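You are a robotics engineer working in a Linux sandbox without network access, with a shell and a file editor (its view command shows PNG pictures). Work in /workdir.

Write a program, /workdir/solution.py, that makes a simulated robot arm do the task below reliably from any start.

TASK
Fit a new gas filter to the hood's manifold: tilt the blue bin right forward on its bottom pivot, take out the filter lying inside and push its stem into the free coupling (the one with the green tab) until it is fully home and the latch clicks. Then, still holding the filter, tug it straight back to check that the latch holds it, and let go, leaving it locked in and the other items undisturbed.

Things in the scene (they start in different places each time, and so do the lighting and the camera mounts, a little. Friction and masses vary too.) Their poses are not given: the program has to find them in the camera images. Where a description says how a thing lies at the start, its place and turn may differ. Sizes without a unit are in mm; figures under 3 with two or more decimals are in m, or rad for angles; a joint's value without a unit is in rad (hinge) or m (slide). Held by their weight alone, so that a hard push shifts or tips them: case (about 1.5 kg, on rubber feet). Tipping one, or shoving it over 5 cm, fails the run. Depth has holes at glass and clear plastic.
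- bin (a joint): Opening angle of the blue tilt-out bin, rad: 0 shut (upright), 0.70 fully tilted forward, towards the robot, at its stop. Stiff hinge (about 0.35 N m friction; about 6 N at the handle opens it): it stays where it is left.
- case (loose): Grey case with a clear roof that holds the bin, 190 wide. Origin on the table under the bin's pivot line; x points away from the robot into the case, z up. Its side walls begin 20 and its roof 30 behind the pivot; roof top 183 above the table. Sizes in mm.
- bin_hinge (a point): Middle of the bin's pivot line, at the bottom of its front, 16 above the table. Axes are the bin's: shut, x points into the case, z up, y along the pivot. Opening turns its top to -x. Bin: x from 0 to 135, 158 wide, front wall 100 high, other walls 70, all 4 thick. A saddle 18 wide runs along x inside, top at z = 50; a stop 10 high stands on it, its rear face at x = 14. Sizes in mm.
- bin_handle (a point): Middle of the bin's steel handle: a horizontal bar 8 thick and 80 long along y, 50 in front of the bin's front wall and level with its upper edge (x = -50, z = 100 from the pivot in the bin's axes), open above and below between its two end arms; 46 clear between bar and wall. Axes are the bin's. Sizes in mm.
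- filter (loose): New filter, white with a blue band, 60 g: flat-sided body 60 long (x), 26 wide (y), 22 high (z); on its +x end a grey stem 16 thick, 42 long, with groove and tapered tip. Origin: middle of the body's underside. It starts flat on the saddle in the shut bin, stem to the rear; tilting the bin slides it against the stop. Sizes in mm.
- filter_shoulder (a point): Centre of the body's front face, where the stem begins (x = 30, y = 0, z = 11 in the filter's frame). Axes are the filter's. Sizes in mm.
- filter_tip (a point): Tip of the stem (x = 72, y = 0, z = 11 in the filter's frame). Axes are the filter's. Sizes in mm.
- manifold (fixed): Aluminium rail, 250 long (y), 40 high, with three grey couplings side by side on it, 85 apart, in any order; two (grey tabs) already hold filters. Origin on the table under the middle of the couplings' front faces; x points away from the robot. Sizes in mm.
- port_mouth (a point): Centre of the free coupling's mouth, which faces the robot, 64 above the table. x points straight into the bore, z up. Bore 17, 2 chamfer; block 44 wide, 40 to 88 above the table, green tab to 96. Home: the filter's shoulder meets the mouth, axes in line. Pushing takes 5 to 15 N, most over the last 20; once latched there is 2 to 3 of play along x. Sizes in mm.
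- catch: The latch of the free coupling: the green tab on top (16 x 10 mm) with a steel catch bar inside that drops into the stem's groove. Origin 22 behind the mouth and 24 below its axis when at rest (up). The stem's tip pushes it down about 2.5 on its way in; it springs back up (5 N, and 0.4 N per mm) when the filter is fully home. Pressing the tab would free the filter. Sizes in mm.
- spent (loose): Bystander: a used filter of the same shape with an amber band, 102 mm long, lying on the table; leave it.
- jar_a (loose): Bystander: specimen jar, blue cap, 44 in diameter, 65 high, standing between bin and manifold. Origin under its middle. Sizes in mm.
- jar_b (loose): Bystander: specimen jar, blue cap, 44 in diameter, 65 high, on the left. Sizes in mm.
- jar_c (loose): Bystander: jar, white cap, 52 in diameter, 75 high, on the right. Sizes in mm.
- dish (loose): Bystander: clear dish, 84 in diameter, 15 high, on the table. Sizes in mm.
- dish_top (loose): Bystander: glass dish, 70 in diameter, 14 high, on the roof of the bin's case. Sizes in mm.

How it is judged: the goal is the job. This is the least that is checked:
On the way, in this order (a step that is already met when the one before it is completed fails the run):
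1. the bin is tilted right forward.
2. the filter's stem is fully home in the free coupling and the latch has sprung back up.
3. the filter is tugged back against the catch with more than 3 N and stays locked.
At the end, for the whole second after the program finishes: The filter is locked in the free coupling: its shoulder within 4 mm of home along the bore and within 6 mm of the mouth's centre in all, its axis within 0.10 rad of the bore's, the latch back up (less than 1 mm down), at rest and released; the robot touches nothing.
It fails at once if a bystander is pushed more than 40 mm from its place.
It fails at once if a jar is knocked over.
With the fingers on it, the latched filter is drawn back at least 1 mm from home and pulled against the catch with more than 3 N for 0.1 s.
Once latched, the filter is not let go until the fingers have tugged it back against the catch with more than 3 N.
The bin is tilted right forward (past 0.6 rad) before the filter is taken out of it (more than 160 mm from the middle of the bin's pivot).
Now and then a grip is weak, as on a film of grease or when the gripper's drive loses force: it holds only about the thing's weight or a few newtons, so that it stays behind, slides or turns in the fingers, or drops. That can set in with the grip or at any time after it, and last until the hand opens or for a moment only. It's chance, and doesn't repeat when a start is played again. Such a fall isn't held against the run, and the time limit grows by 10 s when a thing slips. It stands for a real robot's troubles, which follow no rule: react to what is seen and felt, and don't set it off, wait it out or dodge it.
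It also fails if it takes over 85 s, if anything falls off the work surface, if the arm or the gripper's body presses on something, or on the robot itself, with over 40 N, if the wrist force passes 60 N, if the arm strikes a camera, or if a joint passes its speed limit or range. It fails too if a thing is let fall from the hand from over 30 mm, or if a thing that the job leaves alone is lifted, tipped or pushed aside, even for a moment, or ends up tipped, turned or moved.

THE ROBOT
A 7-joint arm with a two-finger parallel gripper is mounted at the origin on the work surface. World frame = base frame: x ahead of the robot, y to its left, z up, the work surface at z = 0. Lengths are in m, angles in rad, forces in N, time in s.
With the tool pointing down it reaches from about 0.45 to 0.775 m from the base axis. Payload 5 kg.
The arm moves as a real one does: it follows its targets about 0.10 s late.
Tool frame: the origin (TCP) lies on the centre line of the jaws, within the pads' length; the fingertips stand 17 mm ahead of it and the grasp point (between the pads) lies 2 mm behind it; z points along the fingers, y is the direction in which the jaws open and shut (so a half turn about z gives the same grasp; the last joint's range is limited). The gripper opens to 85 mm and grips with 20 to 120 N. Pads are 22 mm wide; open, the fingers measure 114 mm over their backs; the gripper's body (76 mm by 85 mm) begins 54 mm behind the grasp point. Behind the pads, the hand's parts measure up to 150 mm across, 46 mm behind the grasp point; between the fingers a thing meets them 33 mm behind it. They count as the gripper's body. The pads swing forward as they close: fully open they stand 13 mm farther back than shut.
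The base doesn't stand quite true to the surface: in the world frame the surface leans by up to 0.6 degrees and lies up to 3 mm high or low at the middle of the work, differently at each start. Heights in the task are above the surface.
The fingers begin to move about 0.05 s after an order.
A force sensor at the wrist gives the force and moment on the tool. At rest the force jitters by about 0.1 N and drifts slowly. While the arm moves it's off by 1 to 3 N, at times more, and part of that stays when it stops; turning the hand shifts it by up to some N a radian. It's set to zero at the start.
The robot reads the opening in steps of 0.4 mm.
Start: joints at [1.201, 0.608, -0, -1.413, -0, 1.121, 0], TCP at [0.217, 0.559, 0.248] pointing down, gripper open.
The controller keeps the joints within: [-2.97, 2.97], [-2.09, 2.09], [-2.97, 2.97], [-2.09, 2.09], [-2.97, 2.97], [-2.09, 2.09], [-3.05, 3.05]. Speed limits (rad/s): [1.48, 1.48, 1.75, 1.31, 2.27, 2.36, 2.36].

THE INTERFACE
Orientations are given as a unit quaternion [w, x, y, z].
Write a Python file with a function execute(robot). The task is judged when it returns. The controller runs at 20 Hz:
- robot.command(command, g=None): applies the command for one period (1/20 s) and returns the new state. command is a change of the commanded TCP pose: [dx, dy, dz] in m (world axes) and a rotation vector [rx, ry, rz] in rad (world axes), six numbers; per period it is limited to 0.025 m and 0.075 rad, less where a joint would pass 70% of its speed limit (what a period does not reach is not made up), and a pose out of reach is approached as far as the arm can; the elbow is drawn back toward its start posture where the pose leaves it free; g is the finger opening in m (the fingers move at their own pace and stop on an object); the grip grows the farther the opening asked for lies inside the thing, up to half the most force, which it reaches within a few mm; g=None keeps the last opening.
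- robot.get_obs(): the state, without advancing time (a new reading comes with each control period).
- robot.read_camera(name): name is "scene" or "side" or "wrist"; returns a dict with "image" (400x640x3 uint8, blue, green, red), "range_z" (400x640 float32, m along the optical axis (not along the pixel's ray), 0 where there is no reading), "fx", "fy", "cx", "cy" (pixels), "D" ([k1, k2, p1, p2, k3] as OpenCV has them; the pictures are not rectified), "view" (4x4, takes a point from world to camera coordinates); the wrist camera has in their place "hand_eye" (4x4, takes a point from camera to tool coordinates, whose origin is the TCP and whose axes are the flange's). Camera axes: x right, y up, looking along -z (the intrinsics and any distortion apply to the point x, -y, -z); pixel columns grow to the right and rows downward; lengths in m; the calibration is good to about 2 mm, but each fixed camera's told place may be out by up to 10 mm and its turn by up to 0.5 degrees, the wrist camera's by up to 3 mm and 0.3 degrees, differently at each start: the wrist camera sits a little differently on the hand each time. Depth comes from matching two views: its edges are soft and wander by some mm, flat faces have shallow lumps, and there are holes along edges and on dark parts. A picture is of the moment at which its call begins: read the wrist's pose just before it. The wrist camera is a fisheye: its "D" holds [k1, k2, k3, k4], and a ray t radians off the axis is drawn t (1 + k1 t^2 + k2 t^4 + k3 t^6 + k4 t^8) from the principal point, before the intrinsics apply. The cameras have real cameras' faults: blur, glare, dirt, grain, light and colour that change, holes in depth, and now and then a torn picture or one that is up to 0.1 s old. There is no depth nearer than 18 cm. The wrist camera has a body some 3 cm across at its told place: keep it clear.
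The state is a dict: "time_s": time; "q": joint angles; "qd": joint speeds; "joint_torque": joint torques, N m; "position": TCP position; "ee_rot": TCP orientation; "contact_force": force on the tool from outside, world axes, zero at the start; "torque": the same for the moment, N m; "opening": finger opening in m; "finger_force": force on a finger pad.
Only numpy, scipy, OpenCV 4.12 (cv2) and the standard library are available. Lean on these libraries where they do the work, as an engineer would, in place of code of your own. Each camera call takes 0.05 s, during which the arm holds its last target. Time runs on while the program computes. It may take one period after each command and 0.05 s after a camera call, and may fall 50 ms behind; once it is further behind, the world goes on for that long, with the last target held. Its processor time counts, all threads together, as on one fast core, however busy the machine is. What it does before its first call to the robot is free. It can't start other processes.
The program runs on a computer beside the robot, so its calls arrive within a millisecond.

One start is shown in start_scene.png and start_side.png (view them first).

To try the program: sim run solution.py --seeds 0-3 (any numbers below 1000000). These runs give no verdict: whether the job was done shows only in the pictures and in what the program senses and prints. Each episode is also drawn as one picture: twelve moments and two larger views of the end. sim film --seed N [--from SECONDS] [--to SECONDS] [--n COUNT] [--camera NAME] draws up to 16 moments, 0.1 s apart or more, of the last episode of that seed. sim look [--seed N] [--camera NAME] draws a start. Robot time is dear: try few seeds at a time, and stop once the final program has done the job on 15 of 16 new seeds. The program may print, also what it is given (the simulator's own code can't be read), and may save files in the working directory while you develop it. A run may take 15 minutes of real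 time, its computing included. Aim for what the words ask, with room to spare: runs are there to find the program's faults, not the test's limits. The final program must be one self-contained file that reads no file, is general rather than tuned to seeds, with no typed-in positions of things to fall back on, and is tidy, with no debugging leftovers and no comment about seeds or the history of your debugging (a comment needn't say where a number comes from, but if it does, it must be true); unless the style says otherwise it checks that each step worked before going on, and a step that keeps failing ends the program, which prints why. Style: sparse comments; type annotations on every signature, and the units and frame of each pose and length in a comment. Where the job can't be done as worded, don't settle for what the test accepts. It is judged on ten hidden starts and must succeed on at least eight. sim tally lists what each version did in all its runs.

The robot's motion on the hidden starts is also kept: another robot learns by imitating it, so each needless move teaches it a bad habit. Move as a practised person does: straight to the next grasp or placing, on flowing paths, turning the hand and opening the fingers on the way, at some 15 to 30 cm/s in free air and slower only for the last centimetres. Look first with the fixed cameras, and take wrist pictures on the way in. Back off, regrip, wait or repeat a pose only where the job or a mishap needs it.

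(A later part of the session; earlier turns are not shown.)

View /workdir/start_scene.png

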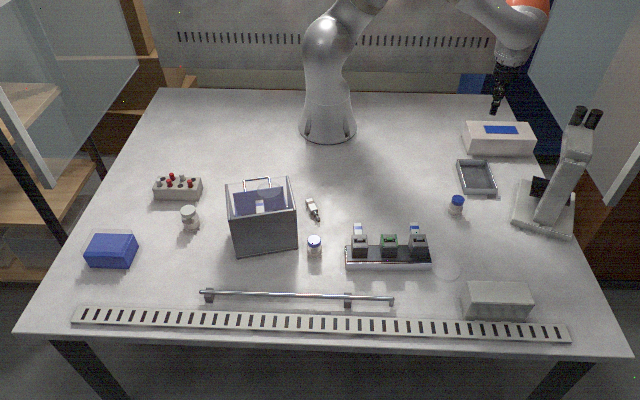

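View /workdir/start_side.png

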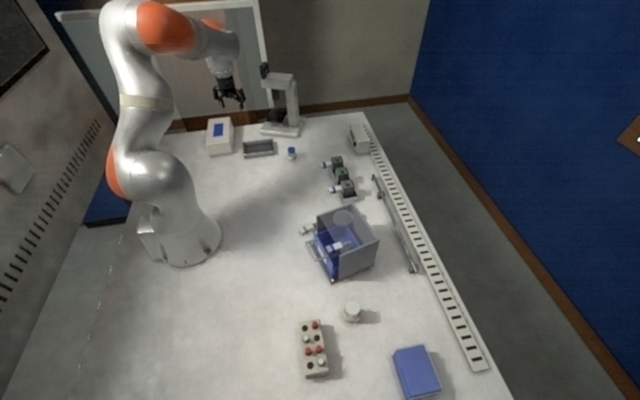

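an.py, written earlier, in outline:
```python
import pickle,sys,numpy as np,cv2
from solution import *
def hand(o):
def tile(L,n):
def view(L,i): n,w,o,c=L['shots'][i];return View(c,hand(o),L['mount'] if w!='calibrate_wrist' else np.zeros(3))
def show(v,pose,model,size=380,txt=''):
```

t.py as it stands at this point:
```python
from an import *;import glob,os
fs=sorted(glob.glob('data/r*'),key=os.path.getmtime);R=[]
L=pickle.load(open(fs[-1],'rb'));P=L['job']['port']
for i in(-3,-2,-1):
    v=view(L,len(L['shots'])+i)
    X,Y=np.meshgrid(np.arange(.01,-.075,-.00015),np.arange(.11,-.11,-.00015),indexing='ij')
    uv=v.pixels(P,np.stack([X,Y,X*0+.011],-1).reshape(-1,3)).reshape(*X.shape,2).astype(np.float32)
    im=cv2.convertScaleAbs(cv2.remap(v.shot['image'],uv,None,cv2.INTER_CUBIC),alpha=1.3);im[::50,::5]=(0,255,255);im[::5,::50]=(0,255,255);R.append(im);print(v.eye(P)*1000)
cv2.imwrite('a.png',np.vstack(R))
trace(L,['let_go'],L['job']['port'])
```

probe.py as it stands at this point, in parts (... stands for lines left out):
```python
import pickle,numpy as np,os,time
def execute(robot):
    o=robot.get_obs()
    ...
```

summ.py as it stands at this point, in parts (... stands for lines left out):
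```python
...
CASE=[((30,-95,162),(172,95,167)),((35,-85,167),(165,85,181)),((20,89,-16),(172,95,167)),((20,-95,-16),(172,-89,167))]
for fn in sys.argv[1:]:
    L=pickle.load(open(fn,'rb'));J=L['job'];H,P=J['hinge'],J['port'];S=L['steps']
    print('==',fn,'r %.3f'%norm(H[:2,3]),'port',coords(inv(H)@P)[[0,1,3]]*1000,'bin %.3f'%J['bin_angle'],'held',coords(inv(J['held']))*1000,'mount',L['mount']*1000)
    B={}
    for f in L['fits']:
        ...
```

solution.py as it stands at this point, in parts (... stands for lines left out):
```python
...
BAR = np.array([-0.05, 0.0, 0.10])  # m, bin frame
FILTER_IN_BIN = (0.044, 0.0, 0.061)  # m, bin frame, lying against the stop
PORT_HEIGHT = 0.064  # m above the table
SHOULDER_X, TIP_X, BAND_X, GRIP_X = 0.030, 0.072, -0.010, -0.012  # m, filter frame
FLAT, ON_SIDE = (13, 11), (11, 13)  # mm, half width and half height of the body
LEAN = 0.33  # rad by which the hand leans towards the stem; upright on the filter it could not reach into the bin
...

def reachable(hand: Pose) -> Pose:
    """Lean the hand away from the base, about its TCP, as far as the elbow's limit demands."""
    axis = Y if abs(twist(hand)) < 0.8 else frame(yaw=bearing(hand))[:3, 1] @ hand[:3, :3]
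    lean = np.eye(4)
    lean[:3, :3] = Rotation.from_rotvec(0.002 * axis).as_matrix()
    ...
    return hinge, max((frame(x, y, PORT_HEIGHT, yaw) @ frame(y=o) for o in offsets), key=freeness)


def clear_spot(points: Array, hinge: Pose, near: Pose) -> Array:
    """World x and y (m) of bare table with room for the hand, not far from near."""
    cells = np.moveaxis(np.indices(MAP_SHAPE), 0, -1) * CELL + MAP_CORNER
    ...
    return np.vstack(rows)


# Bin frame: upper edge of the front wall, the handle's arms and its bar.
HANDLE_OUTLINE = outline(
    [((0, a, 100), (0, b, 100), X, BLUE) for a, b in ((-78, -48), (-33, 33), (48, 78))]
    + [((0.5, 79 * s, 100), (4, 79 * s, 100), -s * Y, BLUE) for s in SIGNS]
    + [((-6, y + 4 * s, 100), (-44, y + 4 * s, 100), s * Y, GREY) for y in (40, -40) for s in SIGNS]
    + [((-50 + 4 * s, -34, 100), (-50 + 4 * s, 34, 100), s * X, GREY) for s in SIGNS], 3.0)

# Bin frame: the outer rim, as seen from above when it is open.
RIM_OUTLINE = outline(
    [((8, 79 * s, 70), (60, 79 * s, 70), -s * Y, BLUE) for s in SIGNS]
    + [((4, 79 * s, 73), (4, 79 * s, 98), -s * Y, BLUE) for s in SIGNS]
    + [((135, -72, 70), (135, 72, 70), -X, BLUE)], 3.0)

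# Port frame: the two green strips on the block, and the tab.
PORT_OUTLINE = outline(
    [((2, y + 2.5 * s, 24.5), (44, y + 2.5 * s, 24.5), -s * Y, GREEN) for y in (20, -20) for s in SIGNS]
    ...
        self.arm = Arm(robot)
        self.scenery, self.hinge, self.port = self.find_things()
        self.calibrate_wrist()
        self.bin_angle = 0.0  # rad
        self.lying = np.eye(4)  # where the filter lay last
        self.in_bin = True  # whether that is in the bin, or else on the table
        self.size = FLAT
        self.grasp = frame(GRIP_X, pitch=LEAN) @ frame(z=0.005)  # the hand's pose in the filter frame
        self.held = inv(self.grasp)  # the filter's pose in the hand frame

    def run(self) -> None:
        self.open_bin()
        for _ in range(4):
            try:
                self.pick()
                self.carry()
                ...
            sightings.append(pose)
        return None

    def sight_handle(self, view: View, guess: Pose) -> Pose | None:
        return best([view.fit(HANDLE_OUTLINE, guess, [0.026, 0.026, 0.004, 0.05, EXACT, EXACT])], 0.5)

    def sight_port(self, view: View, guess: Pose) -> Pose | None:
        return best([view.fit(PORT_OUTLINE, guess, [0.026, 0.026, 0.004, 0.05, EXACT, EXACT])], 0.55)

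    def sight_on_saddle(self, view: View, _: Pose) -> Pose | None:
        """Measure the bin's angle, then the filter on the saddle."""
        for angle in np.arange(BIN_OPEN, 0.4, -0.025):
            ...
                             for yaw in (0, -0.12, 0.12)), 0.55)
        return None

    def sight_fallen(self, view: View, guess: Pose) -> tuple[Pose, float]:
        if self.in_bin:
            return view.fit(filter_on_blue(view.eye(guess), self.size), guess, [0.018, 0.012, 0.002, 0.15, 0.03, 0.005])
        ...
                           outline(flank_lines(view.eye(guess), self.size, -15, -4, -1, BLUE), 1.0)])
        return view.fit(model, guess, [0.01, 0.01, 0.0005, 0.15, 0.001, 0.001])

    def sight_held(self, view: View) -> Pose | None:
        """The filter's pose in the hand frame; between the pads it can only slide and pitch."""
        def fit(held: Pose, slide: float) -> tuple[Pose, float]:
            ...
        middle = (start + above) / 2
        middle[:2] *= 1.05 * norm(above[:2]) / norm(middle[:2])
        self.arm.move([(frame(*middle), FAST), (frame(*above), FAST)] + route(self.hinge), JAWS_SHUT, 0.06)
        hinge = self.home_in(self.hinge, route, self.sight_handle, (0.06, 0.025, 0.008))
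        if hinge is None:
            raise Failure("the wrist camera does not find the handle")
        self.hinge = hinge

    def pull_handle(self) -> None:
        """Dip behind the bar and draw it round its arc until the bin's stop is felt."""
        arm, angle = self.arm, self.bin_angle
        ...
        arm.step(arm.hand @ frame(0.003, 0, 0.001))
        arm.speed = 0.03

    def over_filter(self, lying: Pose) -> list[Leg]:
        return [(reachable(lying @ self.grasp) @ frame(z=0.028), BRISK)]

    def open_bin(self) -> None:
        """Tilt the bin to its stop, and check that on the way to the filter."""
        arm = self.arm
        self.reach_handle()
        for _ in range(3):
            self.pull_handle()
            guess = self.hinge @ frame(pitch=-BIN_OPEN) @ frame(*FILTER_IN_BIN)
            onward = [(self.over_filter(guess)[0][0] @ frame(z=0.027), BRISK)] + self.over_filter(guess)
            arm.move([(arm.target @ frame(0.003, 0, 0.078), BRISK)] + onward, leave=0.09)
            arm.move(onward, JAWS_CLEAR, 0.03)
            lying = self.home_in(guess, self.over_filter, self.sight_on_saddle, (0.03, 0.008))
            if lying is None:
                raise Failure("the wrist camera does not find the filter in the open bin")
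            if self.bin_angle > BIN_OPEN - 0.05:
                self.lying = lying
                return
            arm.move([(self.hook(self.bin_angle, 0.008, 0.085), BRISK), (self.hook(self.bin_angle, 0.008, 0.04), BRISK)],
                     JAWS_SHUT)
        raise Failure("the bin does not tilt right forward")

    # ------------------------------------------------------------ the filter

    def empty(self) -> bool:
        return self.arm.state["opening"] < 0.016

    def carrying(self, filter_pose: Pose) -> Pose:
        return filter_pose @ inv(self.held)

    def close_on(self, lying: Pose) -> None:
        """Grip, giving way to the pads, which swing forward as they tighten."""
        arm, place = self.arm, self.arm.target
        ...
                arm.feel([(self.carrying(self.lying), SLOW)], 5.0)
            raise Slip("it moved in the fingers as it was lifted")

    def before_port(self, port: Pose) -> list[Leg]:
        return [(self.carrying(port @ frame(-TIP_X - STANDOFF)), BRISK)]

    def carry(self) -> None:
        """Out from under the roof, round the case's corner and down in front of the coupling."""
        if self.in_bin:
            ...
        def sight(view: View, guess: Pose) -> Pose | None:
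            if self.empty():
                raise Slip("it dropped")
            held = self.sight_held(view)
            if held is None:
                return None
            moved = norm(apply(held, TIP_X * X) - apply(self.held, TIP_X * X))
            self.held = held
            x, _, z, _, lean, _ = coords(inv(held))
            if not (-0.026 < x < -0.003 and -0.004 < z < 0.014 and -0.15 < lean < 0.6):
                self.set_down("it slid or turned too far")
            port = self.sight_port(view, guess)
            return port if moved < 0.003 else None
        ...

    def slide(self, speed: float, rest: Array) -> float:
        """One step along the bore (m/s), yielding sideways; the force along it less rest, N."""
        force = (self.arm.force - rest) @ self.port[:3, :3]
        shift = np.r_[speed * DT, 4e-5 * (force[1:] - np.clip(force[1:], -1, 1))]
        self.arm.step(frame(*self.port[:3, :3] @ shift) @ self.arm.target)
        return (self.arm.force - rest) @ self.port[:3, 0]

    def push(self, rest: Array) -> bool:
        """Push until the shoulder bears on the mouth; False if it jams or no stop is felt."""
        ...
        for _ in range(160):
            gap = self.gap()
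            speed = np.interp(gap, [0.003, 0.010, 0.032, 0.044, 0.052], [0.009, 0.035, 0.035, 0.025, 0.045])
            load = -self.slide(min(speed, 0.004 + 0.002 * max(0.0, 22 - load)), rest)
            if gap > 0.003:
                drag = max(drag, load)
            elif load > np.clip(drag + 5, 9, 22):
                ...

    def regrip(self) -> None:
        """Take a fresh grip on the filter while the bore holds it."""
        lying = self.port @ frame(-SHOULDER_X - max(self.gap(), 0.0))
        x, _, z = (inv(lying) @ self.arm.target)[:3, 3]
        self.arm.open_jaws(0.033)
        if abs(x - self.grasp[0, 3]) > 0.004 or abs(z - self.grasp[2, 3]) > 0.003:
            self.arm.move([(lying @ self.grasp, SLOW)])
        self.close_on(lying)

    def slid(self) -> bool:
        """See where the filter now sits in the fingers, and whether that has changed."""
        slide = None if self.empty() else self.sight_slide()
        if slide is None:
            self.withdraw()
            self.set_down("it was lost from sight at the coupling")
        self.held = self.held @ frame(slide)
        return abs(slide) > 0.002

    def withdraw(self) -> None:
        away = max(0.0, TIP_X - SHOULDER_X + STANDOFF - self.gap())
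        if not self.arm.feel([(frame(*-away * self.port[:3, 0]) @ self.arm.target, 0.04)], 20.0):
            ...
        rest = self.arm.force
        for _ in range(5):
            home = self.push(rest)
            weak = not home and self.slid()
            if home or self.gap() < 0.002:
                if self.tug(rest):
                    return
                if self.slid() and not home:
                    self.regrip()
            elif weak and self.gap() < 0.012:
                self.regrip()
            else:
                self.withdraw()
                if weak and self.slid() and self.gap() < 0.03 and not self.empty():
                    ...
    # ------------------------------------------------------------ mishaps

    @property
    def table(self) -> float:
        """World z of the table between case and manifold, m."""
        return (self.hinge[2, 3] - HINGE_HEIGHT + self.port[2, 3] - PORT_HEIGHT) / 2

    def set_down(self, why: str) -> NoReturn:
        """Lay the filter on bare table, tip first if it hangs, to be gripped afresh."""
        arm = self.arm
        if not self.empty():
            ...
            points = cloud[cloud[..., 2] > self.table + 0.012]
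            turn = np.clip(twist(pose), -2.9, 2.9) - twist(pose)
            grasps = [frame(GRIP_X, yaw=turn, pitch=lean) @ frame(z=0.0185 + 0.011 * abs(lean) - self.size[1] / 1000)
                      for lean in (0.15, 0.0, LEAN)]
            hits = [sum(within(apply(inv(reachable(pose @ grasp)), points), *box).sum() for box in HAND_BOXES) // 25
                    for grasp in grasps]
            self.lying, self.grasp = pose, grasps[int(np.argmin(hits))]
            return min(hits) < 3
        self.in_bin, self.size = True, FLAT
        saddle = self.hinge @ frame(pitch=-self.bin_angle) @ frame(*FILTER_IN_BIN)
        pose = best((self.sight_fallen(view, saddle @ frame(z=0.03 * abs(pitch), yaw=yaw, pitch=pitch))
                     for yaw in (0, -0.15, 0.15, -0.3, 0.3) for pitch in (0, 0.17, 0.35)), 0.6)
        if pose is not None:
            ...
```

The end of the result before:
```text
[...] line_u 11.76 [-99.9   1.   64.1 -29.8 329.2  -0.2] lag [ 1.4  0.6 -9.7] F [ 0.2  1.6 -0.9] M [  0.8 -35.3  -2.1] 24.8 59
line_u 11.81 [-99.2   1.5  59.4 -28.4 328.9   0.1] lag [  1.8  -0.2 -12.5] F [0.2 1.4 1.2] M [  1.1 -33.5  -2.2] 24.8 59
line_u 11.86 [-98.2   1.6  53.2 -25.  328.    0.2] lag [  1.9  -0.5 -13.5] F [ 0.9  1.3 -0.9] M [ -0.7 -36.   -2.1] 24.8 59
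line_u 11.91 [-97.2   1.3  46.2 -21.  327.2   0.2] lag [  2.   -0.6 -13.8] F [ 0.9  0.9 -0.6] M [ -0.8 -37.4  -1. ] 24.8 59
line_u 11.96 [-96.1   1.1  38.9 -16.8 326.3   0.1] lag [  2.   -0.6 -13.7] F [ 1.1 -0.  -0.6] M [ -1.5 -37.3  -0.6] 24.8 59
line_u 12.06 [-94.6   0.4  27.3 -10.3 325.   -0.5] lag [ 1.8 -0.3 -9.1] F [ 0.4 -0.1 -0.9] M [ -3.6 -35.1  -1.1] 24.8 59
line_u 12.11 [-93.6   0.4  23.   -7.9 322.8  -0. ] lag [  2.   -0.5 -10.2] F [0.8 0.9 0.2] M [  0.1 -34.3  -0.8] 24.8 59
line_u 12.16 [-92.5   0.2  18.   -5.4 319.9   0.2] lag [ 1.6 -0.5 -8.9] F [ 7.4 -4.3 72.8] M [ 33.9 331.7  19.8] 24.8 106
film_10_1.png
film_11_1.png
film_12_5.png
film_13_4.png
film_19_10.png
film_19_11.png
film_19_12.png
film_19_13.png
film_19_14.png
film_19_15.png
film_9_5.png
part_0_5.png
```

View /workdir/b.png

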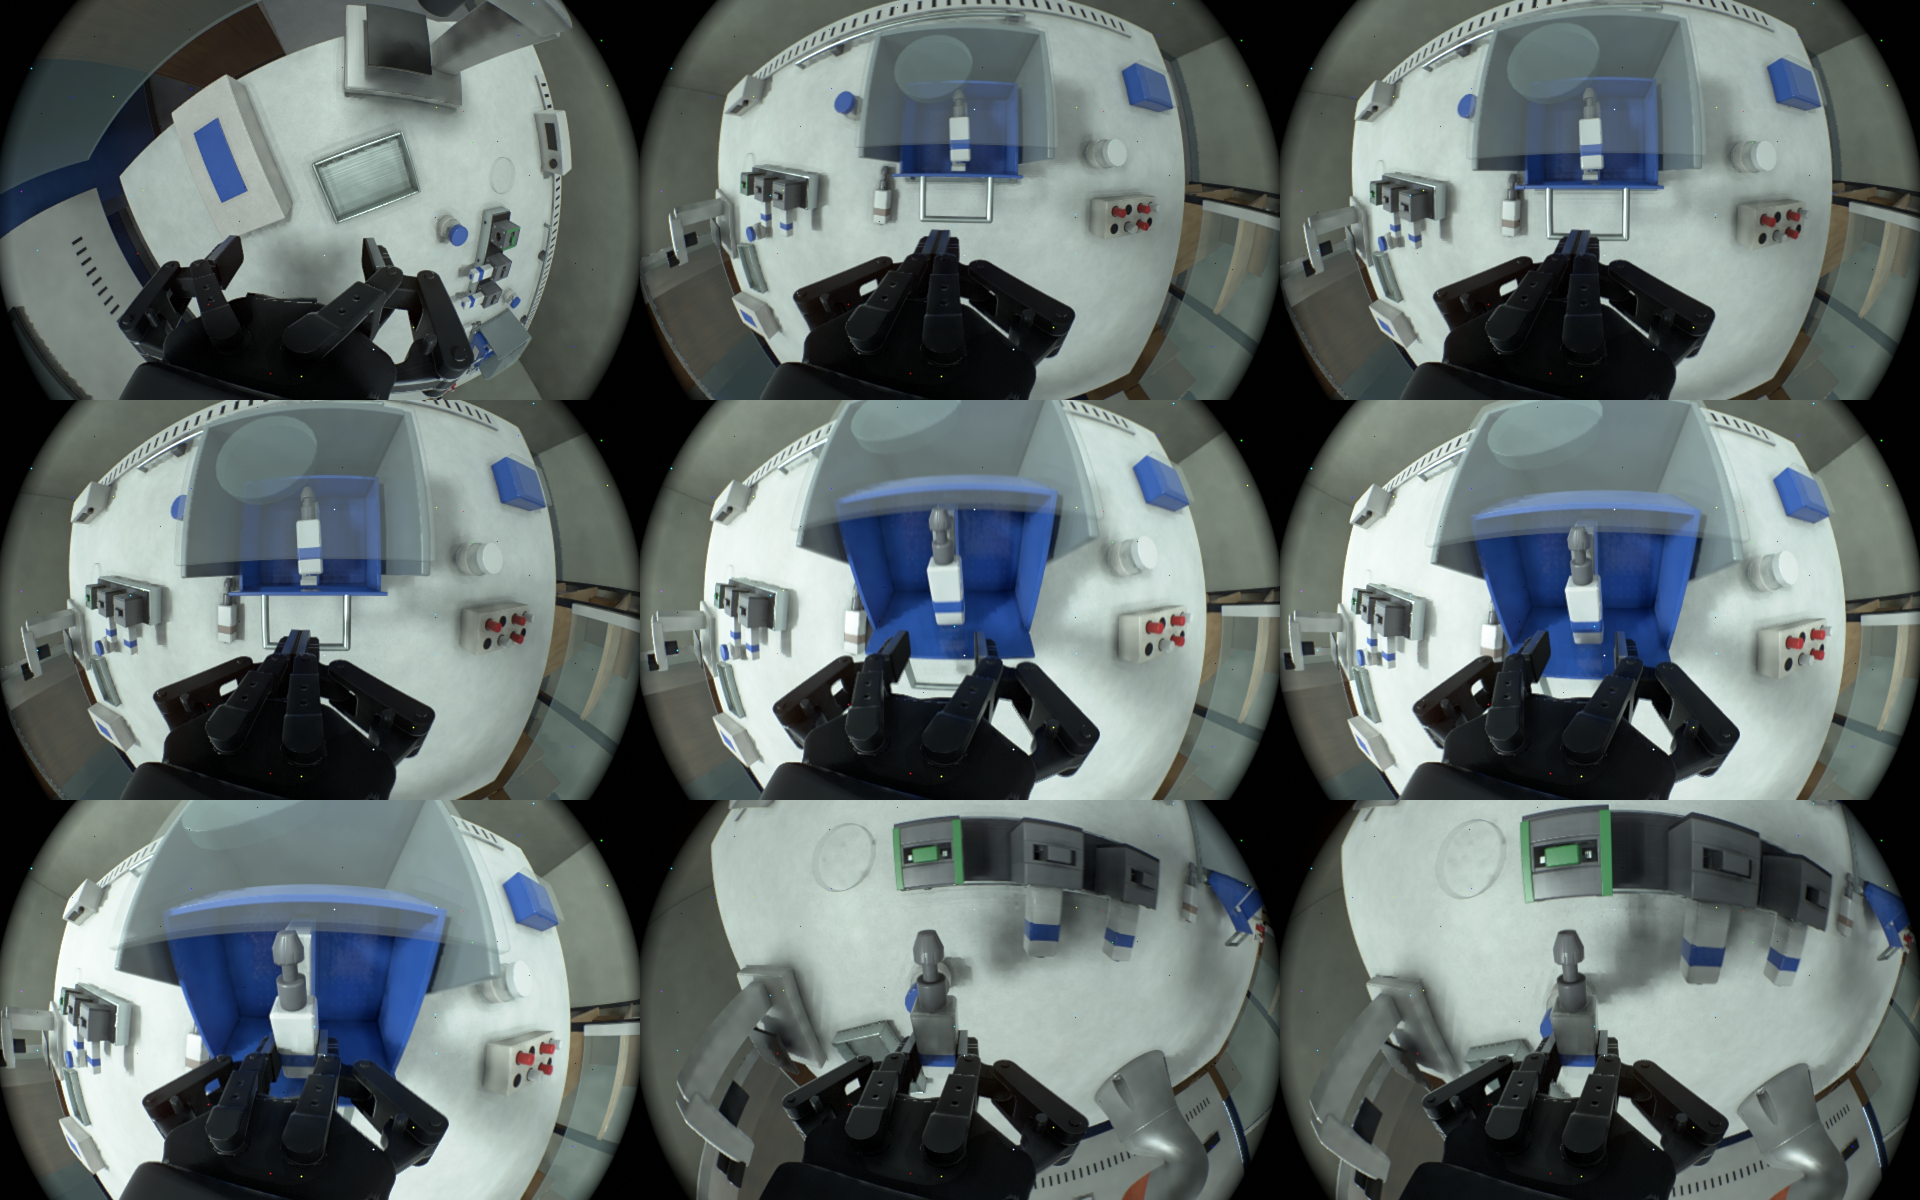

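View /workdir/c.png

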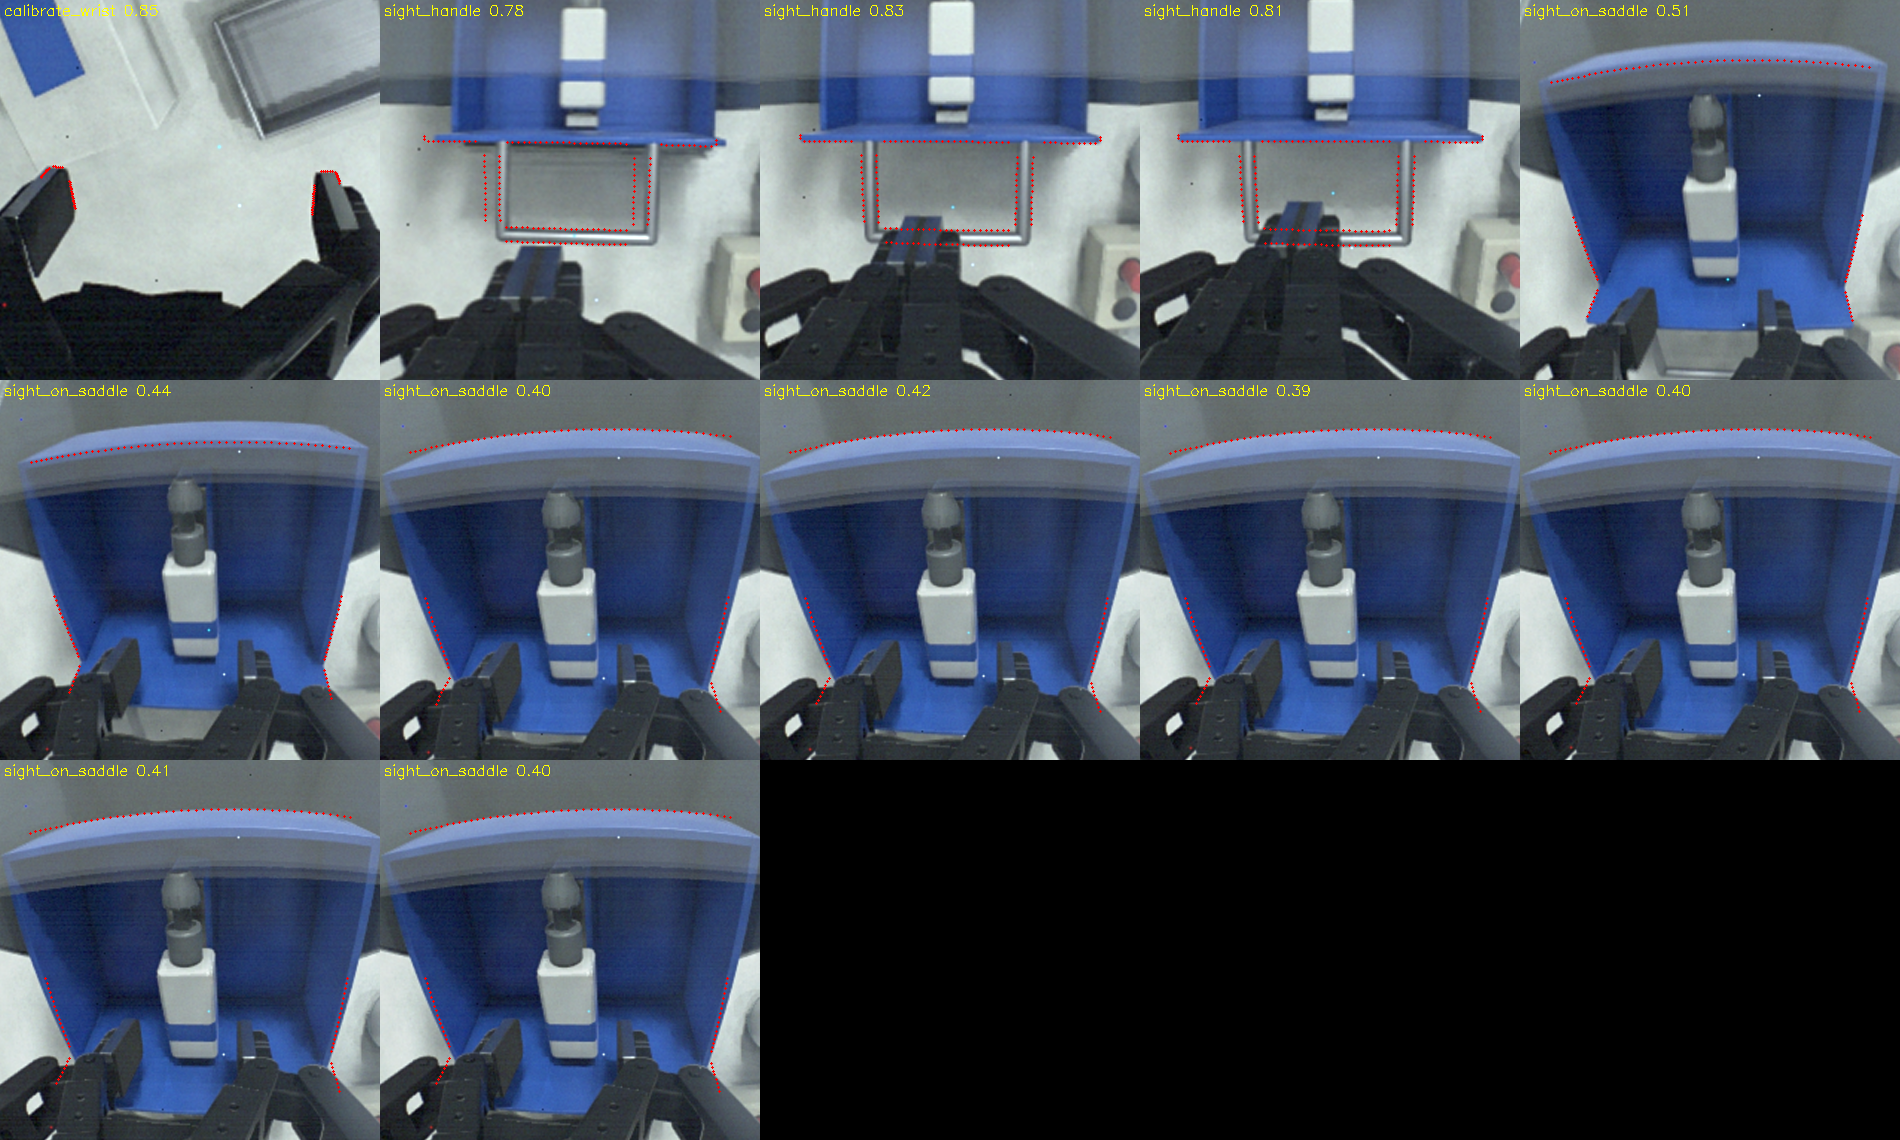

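```bash
cd /workdir; mkdir -p lay; sed '/^def execute/,$d' solution.py > p3.py; cat >> p3.py <<'E'
import pickle
def execute(robot):
    sh=[robot.read_camera(n) for n in('scene','side')]
    pickle.dump(sh,open('lay/%d.pkl'%int(abs(sh[0]['view'][0,3])*1e6),'wb'))
E
sed -i 's/^import pickle$/import pickle,sys/' p3.py; sim run p3.py --seeds 100-139 | tail -1
cat > t.py <<'E'
from an import *;import glob
from scipy import ndimage
S=[(f,pickle.load(open(f,'rb'))) for f in sorted(glob.glob('lay/*'))]+[(f,[(d:=pickle.load(open(f,'rb')))['scene'],d['side']]) for f in sorted(glob.glob('data/s*'))]+[(f,[s[3] for s in pickle.load(open(f,'rb'))['shots'][:2]]) for f in sorted(glob.glob('data/r218*'))]
R=[]
for f,sh in S:
    P,C=(np.vstack(p) for p in zip(*map(table_cloud,sh)));H,T=survey(P,C)
    Q=apply(inv(T),P);im=np.zeros((200,200,3),np.uint8);m=(P[:,2]>.01)&(P[:,2]<.2);o=np.argsort(P[m,2])
    col=cv2.applyColorMap(np.clip(P[m,2][o]/.11*255,0,255).astype(np.uint8)[:,None],cv2.COLORMAP_TURBO)[:,0]
    for q,c in zip(Q[m][o],col): cv2.circle(im,(int(100-q[1]*700),int(45-q[0]*700)),1,c.tolist(),-1)
    cv2.rectangle(im,(100-9,45),(100+9,45+78),(255,255,255));cv2.putText(im,'%d r%.3f'%(len(R),norm(H[:2,3])),(2,195),0,.4,(255,255,255));im[0]=im[:,0]=90;R.append(im)
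    print(len(R)-1,f,coords(H)[[0,1,3]]*1000,coords(T)[[0,1,3]]*1000,coords(inv(H)@T)[[0,1,3]]*1000)
cv2.imwrite('a.png',tile(R,9))
E
python3 t.py
```

View /workdir/a.png

```text
40 run
0 lay/19254.pkl [ 522.9  183.6 -293.4] [ 594. -262.   35.] [ 196.9 -406.   328.4]
1 lay/19501.pkl [ 479.5 -250.9 -288.6] [530.1 378.2 140. ] [-130.5  617.5  428.6]
2 lay/21314.pkl [ 556.4 -269.1   85.8] [618. 239.   0.] [104.9 501.  -85.8]
3 lay/24147.pkl [544.  125.2  73.3] [ 606. -142. -175.] [  42.3 -271.  -248.3]
4 lay/27467.pkl [501.8 149.2 102.1] [ 582.1 -153.8  140. ] [  49.  -309.6   37.9]
5 lay/28536.pkl [ 488.4 -163.3  238.3] [470. 302. 105.] [  91.9  456.5 -133.3]
6 lay/29220.pkl [478.5 319.5 332.9] [ 527.  -241.1   35. ] [-137.3 -545.7 -297.9]
7 lay/32777.pkl [ 452.6 -307.6  -66.4] [569.  294.9 -35. ] [ 76.1 609.   31.4]
8 lay/34900.pkl [ 560.3 -125.7 -251.1] [ 462.  178. -280.] [-170.7  269.7  -28.9]
9 lay/35176.pkl [517.9  87.8 -57.8] [ 614. -121.    0.] [ 108.  -202.9   57.8]
10 lay/35892.pkl [ 525.1 -226.5   10.7] [616.1 125.2 -70. ] [ 94.7 350.7 -80.7]
11 lay/38001.pkl [ 567.1  179.9 -178. ] [ 644.1 -186.8  -70. ] [ 140.6 -347.2  108. ]
12 lay/40229.pkl [437.7 313.3 277.9] [ 622. -266.  210.] [  18.3 -607.6  -67.9]
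13 lay/40575.pkl [507.3 247.9 -96.4] [ 527.  -306.9  -35. ] [  73.  -550.4   61.4]
14 lay/41173.pkl [ 581.  -225.7  -34.4] [ 645.9  194.2 -140. ] [  50.4  421.9 -105.6]
15 lay/41514.pkl [ 473.2  198.9 -166.2] [ 602. -286. -140.] [ 207.3 -456.9   26.2]
16 lay/42386.pkl [456.3 146.2 103.8] [ 618.6 -256.5  245. ] [ 119.7 -417.3  141.2]
17 lay/4243.pkl [ 568.4 -198.2 -157.7] [576.1  97.2 -70. ] [-38.9 292.9  87.7]
18 lay/43322.pkl [ 532.4 -144.5   71.2] [474. 286.   0.] [-27.6 433.6 -71.2]
19 lay/43481.pkl [ 512.9 -166.2   47. ] [507.2 217.7 175. ] [ 12.4 383.8 128. ]
20 lay/45816.pkl [548.1 210.7 120.5] [ 490. -246.  -70.] [-112.6 -446.5 -190.5]
21 lay/48167.pkl [461.9 273.1  -1.4] [ 542. -238. -140.] [  80.8 -510.9 -138.6]
22 lay/49451.pkl [ 603.9 -193.9   62.2] [502. 265.   0.] [-73.2 464.3 -62.2]
23 lay/49988.pkl [526.6 275.6  13.2] [ 518. -230.  -35.] [ -15.2 -505.4  -48.2]
24 lay/53343.pkl [495.7 258.5 146.4] [ 620.8  -82.3 -175. ] [  74.  -355.4 -321.4]
25 lay/54042.pkl [608.2 142.   56.2] [ 670. -154.  210.] [  45.1 -299.   153.8]
26 lay/54552.pkl [486.7 222.   54.9] [ 555.7 -122.9 -210. ] [  49.9 -348.2 -264.9]
27 lay/5683.pkl [ 505.9  223.2 -191.7] [ 519.  -193.1   35. ] [  92.1 -406.2  226.7]
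28 lay/57909.pkl [ 498.3 -141.3  -62.7] [ 502.9  198.5 -105. ] [-16.7 339.5 -42.3]
29 lay/58565.pkl [485.6 338.8  73.3] [ 533.  -246.9   35. ] [   4.3 -587.7  -38.3]
30 lay/59484.pkl [504.9 311.5 -10.2] [ 487.2 -198.3  175. ] [ -12.5 -510.   185.2]
31 lay/59673.pkl [ 521.6   96.7 -159.4] [ 546. -234.  210.] [  76.6 -322.6  369.4]
32 lay/60907.pkl [ 485.4  205.2 -197.8] [ 643.7 -297.1  210. ] [ 254.  -461.4  407.8]
33 lay/676.pkl [ 520.5  270.5 -258.5] [ 556.3 -222.9  210. ] [ 160.7 -467.9  468.5]
34 lay/6767.pkl [ 502.1  196.3 -186.1] [590. -85.   0.] [ 138.4 -260.1  186.1]
35 lay/73940.pkl [ 589.8  160.1 -173.3] [ 614.6 -143.5 -245. ] [  76.8 -294.8  -71.7]
36 lay/7465.pkl [516.6 259.9 501.6] [ 554. -153.    0.] [-165.7 -380.  -501.6]
37 lay/77794.pkl [533.3 225.7   5.3] [ 566. -199.    0.] [  30.4 -424.8   -5.3]
38 lay/79130.pkl [ 560.5  229.8 -296.1] [ 537.1 -262.5 -105. ] [ 121.3 -477.8  191.1]
39 lay/7958.pkl [ 469.7 -281.9   64.2] [494. 102.  70.] [ 48.9 381.6   5.8]
40 data/s0.pkl [ 487.2  179.1 -129.5] [ 530.1 -209.8  140. ] [  92.7 -380.2  269.5]
41 data/s1.pkl [ 559.3  169.2 -111.3] [ 588.8 -142.3 -175. ] [  63.9 -306.3  -63.7]
42 data/s2.pkl [ 512.8 -133.    98.6] [ 550.  170. -175.] [  66.9  297.9 -273.6]
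43 data/s3.pkl [531.2 291.9  36.3] [ 591.7    5.1 -210. ] [  50.1 -288.7 -246.3]
44 data/s4.pkl [ 515.5 -208.7   48.7] [ 564.8  277.7 -175. ] [  73.   483.4 -223.7]
45 data/s5.pkl [ 464.6 -141.5  -59.5] [ 584.3   82.9 -210. ] [ 106.2  231.  -150.5]
46 data/s6.pkl [453.7 240.9 185.4] [ 629.9 -137.8 -140. ] [ 103.3 -404.7 -325.4]
47 data/s7.pkl [ 466.7 -199.6 -301.6] [486. 326. 140.] [-137.7  507.6  441.6]
48 data/r21813211_1706.pkl [ 503.6 -180.5  -76.7] [ 533.5  335.7 -280. ] [  -9.8  517.  -203.3]
49 data/r21814519_4706.pkl [ 523.2  270.7 -297.6] [ 468.8  -22.3 -175. ] [  33.9 -296.1  122.6]
50 data/r21815633_1129.pkl [540.1 255.9  82.7] [ 592.8 -253.7  175. ] [  10.5 -512.3   92.3]
51 data/r21816805_6306.pkl [ 498.2 -219.1 -311. ] [ 475.7  377.1 -210. ] [-203.8  560.8  101. ]
52 data/r21824480_2655.pkl [ 529.4 -319.3   37.5] [514. 294.  70.] [  7.6 613.5  32.5]
53 data/r21829608_637.pkl [ 505.   185.3 -332.9] [ 494.9 -105.5 -105. ] [  85.5 -278.1  227.9]
```

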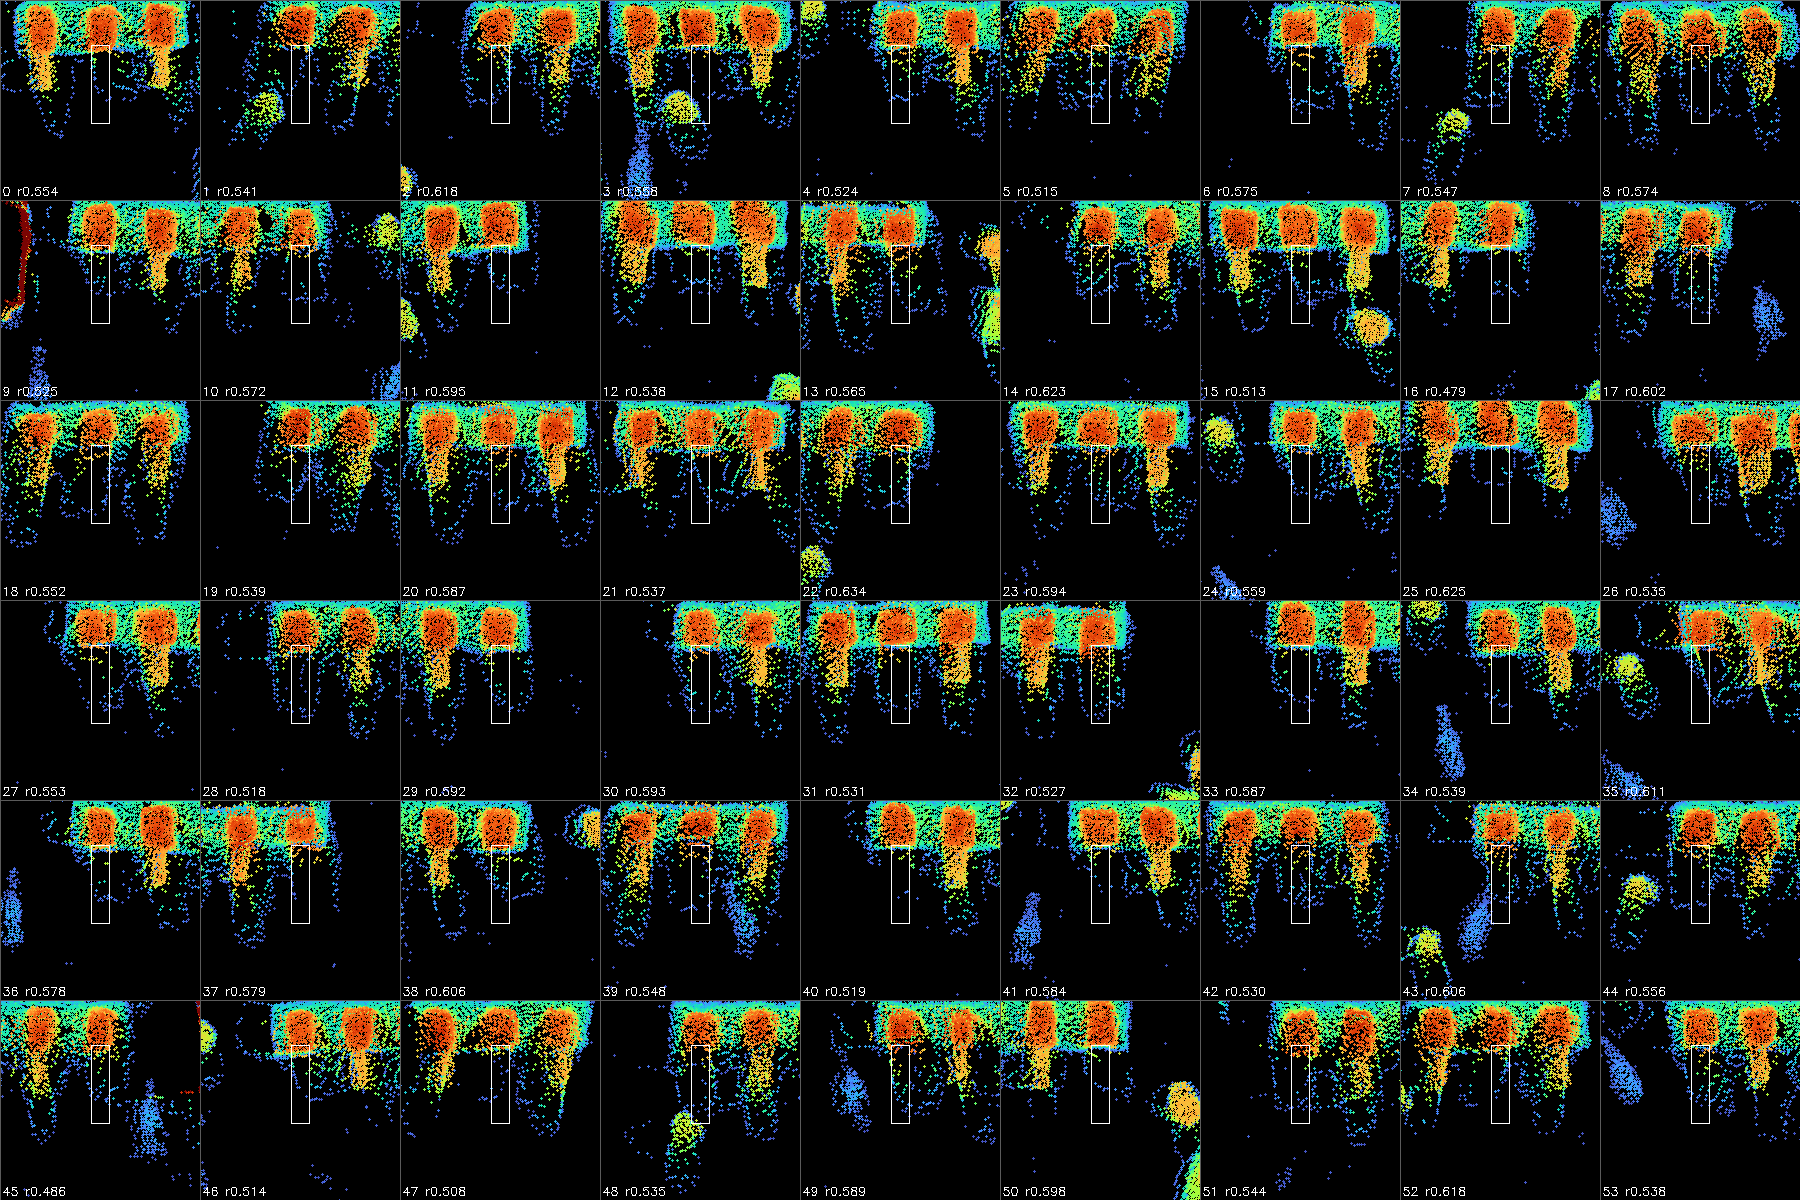

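```bash
cd /workdir; python3 - <<'E'
s=open('solution.py').read()
def rep(a,b):
    global s
    assert s.count(a)==1,a
    s=s.replace(a,b)
def between(a,b,new):
    global s
    i=s.index(a);j=s.index(b,i) if b else len(s);s=s[:i]+new+s[j:]
rep("abs(twist(hand)) < 0.8","abs(twist(hand)) < 1.2")
rep("SHOULDER_X, TIP_X, BAND_X, GRIP_X = 0.030, 0.072, -0.010, -0.012","GRIP_X, BAND_X, SHOULDER_X, HEAD_X, TIP_X = -0.012, -0.010, 0.030, 0.059, 0.072")
between("# Bin frame: the outer rim","# Port frame: the two","")
rep('''# Bin frame: upper edge of the front wall, the handle's arms and its bar.''','''# Bin frame: upper edges of the front and side walls, the handle's arms and its bar.''')
rep('''    + [((-6, y + 4 * s''','''    + [((9, 79 * s, 70), (69, 79 * s, 70), -s * Y, BLUE) for s in SIGNS]
    + [((-6, y + 4 * s''')
rep('''def clear_spot(''','''def entry_tilt(points: Array, port: Pose) -> Array:
    """Yaw and pitch (rad, port frame) that swing the filter's rear clear of what stands before the mouth."""
    local = apply(inv(port), points)
    in_way = local[within(local, (-0.135, -0.036, -0.015), (-0.06, 0.036, 0.04))]
    if len(in_way) < 6:
        return np.zeros(2)
    tilt = np.array([np.median(in_way[:, 1]), 0.055])
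    return 0.25 * tilt / norm(tilt)


def clear_spot(''')
rep('''        self.bin_angle = 0.0  # rad
''','''        self.tilt = entry_tilt(self.scenery, self.port)
''')
between("    def sight_on_saddle","    def sight_fallen",'''    def sight_bin_angle(self, view: View) -> float | None:
        pose = best((view.fit(HANDLE_OUTLINE, self.hinge @ frame(pitch=-angle), [EXACT] * 4 + [0.03, EXACT])
                     for angle in np.linspace(0, BIN_OPEN, 29)), 0.4)
        return None if pose is None else -coords(inv(self.hinge) @ pose)[4]

    def sight_on_saddle(self, view: View, _: Pose) -> Pose | None:
        model = filter_on_blue(view.eye(self.saddle), FLAT)
        return best((view.fit(model, self.saddle @ frame(yaw=yaw), [0.02, 0.012, 0.0003, 0.15, EXACT, EXACT])
                     for yaw in (0, -0.12, 0.12)), 0.5)

''')
between("    def pull_handle","    def over_filter",'''    def pull_handle(self, angle: float) -> bool:
        """Dip behind the bar at the bin's angle (rad) and draw it round; True if the bin's stop is felt."""
        arm = self.arm
        rest, pulls, at_stop = arm.force, [0.0], False
        if not arm.feel([(self.hook(angle, 0.008, 0.02), BRISK), (self.hook(angle, 0.008), SLOW),
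                         (self.hook(angle), SLOW)], 12.0, leave=0.002):
            return False
        while not at_stop and pulls[-1] < 16.0 and angle < BIN_OPEN + 0.08:
            angle += DT * min(0.3 + 0.1 * len(pulls), np.interp(angle, [0.54, 0.70], [0.9, 0.09]))
            arm.step(self.hook(angle))
            pulls.append(norm(arm.force - rest))
            at_stop = angle > BIN_OPEN - 0.02 and pulls[-1] > np.median(pulls[-7:]) + 1.8
        arm.step(arm.hand @ frame(0.003, 0, 0.001))  # at once, before the load tips the case
        arm.speed = 0.03
        return at_stop

''')
between("    def open_bin","    # ------------------------------------------------------------ the filter",'''    def open_bin(self) -> None:
        arm, angle = self.arm, 0.0
        self.reach_handle()
        for _ in range(3):
            if self.pull_handle(angle):
                return
            arm.move([(arm.target @ frame(z=0.06), BRISK), (self.hook(BIN_OPEN, 0.01, 0.12), BRISK)])
            arm.hold(0.2)
            angle = self.sight_bin_angle(arm.look())
            if angle is None:
                break
            if angle > BIN_OPEN - 0.03:
                return
            arm.move([(self.hook(angle, 0.008, 0.06), BRISK), (self.hook(angle, 0.008, 0.02), BRISK)], leave=0.02)
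        raise Failure("the bin does not tilt right forward")

    def reach_filter(self) -> None:
        """Up out of the handle and over the front wall, opening the fingers on the way."""
        onward = [(self.over_filter(self.saddle)[0][0] @ frame(z=0.027), BRISK)] + self.over_filter(self.saddle)
        above = at_height(self.arm.target @ frame(-0.008), max(self.arm.target[2, 3], self.hinge[2, 3] + 0.12))
        self.arm.move([(above, BRISK)] + onward, leave=0.09)
        self.arm.move(onward, JAWS_CLEAR, 0.03)
        lying = self.home_in(self.saddle, self.over_filter, self.sight_on_saddle, (0.03, 0.008))
        if lying is None:
            self.find_filter()
        else:
            self.lying = lying

''')
rep("self.arm.target @ frame(-0.008)","self.arm.target @ frame(-0.007)")
rep('''        self.open_bin()
        for''','''        self.open_bin()
        self.reach_filter()
        for''')
rep('''        self.lying = np.eye(4)  # where''','''        self.lying = self.saddle  # where''')
rep('''    def run(self)''','''    @property
    def saddle(self) -> Pose:
        """Where the filter belongs in the open bin."""
        return self.hinge @ frame(pitch=-BIN_OPEN) @ frame(*FILTER_IN_BIN)

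    @property
    def table(self) -> float:
        """World z of the table between case and manifold, m."""
        return (self.hinge[2, 3] - HINGE_HEIGHT + self.port[2, 3] - PORT_HEIGHT) / 2

    def run(self)''')
rep('''    @property
    def table(self) -> float:
        """World z of the table between case and manifold, m."""
        return (self.hinge[2, 3] - HINGE_HEIGHT + self.port[2, 3] - PORT_HEIGHT) / 2

    def set_down''','''    def set_down''')
rep('''        saddle = self.hinge @ frame(pitch=-self.bin_angle) @ frame(*FILTER_IN_BIN)
        pose = best((self.sight_fallen(view, saddle @''','''        pose = best((self.sight_fallen(view, self.saddle @''')
between("    def before_port","    def carry(",'''    def entering(self, head: Array) -> Pose:
        """The filter's pose in the port frame with the stem's head at head (m, port frame).

        The short head can swivel in the bore; the tilt is gone by the time the shank enters.
        """
        yaw, pitch = self.tilt * np.interp(head[0] + TIP_X - HEAD_X, [0.021, 0.025, 0.028, 0.033], [1, 0.5, 0.15, 0])
        return frame(*head, yaw, pitch) @ frame(-HEAD_X)

    def before_port(self, port: Pose) -> list[Leg]:
        return [(self.carrying(port @ self.entering((HEAD_X - TIP_X - STANDOFF) * X)), BRISK)]

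''')
rep('''            self.held = held
            x, _, z, _, lean, _ = coords(inv(held))
            if not (-0.026 < x < -0.003 and -0.004 < z < 0.014 and -0.15 < lean < 0.6):
''','''            if moved > 0.003 or not self.in_bin:
                self.held = held
            x, _, z, _, lean, _ = coords(inv(self.held))
            hand = self.before_port(guess)[0][0]
            if not (-0.026 < x < -0.002 and -0.004 < z < 0.015 and -0.15 < lean < 0.7
                    and np.allclose(reachable(hand), hand, atol=0.01)):
''')
between("        force = (self.arm.force - rest) @ self.port[:3, :3]\n        shift","        return (self.arm.force",'''        force = (self.arm.force - rest) @ self.port[:3, :3]
        head = apply(inv(self.port) @ self.arm.target @ self.held, HEAD_X * X)
        head += np.r_[speed * DT, 4e-5 * (force[1:] - np.clip(force[1:], -1, 1))]
        self.arm.step(self.carrying(self.port @ self.entering(head)))
''')
rep('''            load = -self.slide(min(speed, 0.004 + 0.002 * max(0.0, 22 - load)), rest)
''','''            if self.tilt.any() and gap < 0.028:
                speed = min(speed, 0.012)
            load = -self.slide(min(speed, 0.004 + 0.002 * max(0.0, 22 - load)), rest)
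''')
rep('''        lying = self.port @ frame(-SHOULDER_X - max(self.gap(), 0.0))
''','''        lying = self.arm.hand @ self.held
''')
between("    def withdraw","    def seat",'''    def withdraw(self, rest: Array) -> None:
        while self.gap() < TIP_X - SHOULDER_X + STANDOFF - 0.004:
            if self.slide(-0.015 if self.tilt.any() else -0.04, rest) > 20.0:
                raise Failure("the filter is stuck in the coupling")

''')
rep("    def slid(self) -> bool:","    def slid(self, rest: Array) -> bool:")
s=s.replace("self.slid()","self.slid(rest)").replace("self.withdraw()","self.withdraw(rest)")
rep("for lean in (0.15, 0.0, LEAN)]","for lean in (0.2, LEAN, 0.05)]")
open('solution.py','w').write(s)
E
sed -i "s/'bin %.3f'%J\['bin_angle'\]/'tilt',J.get('tilt',np.zeros(2))*1000/" summ.py
cat > t.py <<'E'
from an import *;import glob,solution as S
for f in sorted(glob.glob('lay/*')):
    P,C=(np.vstack(p) for p in zip(*map(table_cloud,pickle.load(open(f,'rb')))));H,T=survey(P,C);t=entry_tilt(P,T)
    if t.any():print(f,t*1000)
for fn in sorted(glob.glob('data/r21[78]*')):
    L=pickle.load(open(fn,'rb'));J=L['job'];print(fn)
    for f in L['fits']:
        if f['who']=='sight_handle':
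            p,m=view(L,f['shot']).fit(HANDLE_OUTLINE,f['guess'],f['spread']);print('  handle',coords(inv(J['hinge'])@p)[:4]*1000,round(m,2))
    fs=[f for f in L['fits'] if f['who']=='sight_held']
    if not fs: continue
    cl=[o for w,c,g,o in L['steps'] if w=='close_on'];held=inv(reachable(J['lying']@J['grasp']))@J['lying']
    sl=[o for w,c,g,o in L['steps'] if w=='slide']
    if sl:
        k=np.argmax([apply(inv(J['port']),o['position'])[0] for o in sl]);print('  truth (filter, head) by nominal held',apply(inv(J['port'])@hand(sl[k])@held,np.array([[.03,0,0],[.059,0,0]])).ravel()*1000,'F',(sl[k]['contact_force']-sl[0]['contact_force'])@J['port'][:3,:3])
    v=view(L,fs[-1]['shot']);g=v.hand@held
    for dr in(0,.15,.3):
        m=filter_on_pale(v.eye(g),FLAT);k=m[:,9]==GREY;m[k,:3]-=m[k,6:9]*dr/1000
        p,q=v.fit(m,g,[.004,.0005,.001,.003,.02,1e-4]);print('  held',dr,coords(inv(g)@p)*1000,round(q,2))
E
python3 t.py
```

```text
lay/19501.pkl [127.8 214.8]
lay/24147.pkl [ 96.2 230.7]
data/r21718883_5189.pkl
  handle [-0.2 -0.2  0.3 -0. ] 0.93
  handle [-0.   0.1  0.1  1.3] 0.84
  truth (filter, head) by nominal held [-0.   0.   0.6 29.   0.   0.2] F [-14.8   0.3  -0.1]
  held 0 [-0.1  0.2 -1.2  0.3  5.5 -0. ] 0.9
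  held 0.15 [ 0.7  0.  -0.7 -0.1  3.1 -0. ] 0.9
  held 0.3 [ 1.3 -0.1 -0.3 -0.3 -2.9 -0. ] 0.91
data/r21776891_1218.pkl
  handle [-0.3 -0.1  0.1 -1.5] 0.88
  handle [ 0.  -0.1  0.  -1.2] 0.83
  truth (filter, head) by nominal held [-0.6 -0.2  0.9 28.4 -0.2  0.5] F [-12.9  -1.4   2.9]
  held 0 [ 0.   0.3 -1.1  0.5 11.5 -0. ] 0.96
  held 0.15 [ 0.5  0.2 -0.7  0.3  7.1 -0. ] 0.96
  held 0.3 [ 1.1  0.1 -0.3  0.   2.2 -0. ] 0.95
data/r21813211_1706.pkl
  handle [-0.4 -0.7 -1.  -1.4] 0.86
  handle [-0.3 -0.3 -0.9 -1. ] 0.8
  handle [-0.1 -0.1 -0.7 -1.3] 0.8
  held 0 [-1.3  0.2 -1.6  0.4  8.5  0. ] 0.87
  held 0.15 [-0.8  0.2 -1.2 -0.   7.3  0. ] 0.94
  held 0.3 [-0.4  0.1 -0.9 -0.4  5.2  0. ] 0.92
data/r21814519_4706.pkl
  handle [ 0.1 -0.5  0.7  0.9] 0.96
  handle [ 0.  -0.   0.3 -0.2] 0.87
  truth (filter, head) by nominal held [ 0.9 -0.7  0.1 29.9 -0.7  0.1] F [-15.    0.6   4.6]
  held 0 [-0.6  0.6 -0.7  1.4 -2.4 -0. ] 0.95
  held 0.15 [ 0.1  0.4 -0.2  1.1 -6.7 -0. ] 0.94
  held 0.3 [  0.6   0.3   0.2   0.8 -12.   -0. ] 0.92
data/r21815633_1129.pkl
  handle [-0.4  0.  -0.2 -1.7] 0.96
  handle [-0.   0.1 -0.4  0.6] 0.82
  truth (filter, head) by nominal held [ 0.9  0.1  0.2 29.9  0.   0.5] F [-16.9   1.    3.5]
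  held 0 [-0.7  0.4 -1.   0.7  8.4  0. ] 0.95
  held 0.15 [-0.   0.2 -0.5  0.4  5.1  0. ] 0.95
  held 0.3 [ 0.5  0.1 -0.   0.  -0.8  0. ] 0.94
data/r21816805_6306.pkl
  handle [-0.5  0.2 -1.1 -2. ] 0.76
  handle [-0.1  0.1 -0.5 -0.6] 0.8
  handle [-0.1  0.1 -0.5 -0.1] 0.82
  truth (filter, head) by nominal held [ 2.  -0.3  1.4 31.  -0.2  1.5] F [-18.6  -0.1   3.5]
  held 0 [-1.5  0.4 -1.9  0.8  0.6 -0. ] 0.95
  held 0.15 [-0.8  0.3 -1.4  0.6 -2.3  0. ] 0.95
  held 0.3 [-0.2  0.1 -0.9  0.4 -6.7  0. ] 0.93
data/r21824480_2655.pkl
  handle [-0.2  0.2  0.1 -0.1] 0.9
  handle [ 0.1  0.1  0.6 -0.4] 0.85
  handle [ 0.1 -0.1  0.5 -0.6] 0.88
data/r21829608_637.pkl
  handle [-0.1  0.1 -0.1 -0.2] 0.88
  handle [-0.2  0.1 -0.5  0.8] 0.84
  handle [-0.1  0.1 -0.5  1.8] 0.78
  truth (filter, head) by nominal held [ 1.3  0.   1.2 30.3 -0.   1.6] F [-12.4  -0.2   2.7]
  held 0 [-0.5  0.3 -0.9  0.6  9.1 -0. ] 0.95
  held 0.15 [-0.   0.1 -0.5  0.2  3.2 -0. ] 0.93
  held 0.3 [ 0.4  0.  -0.1 -0.1 -1.6 -0. ] 0.91
```

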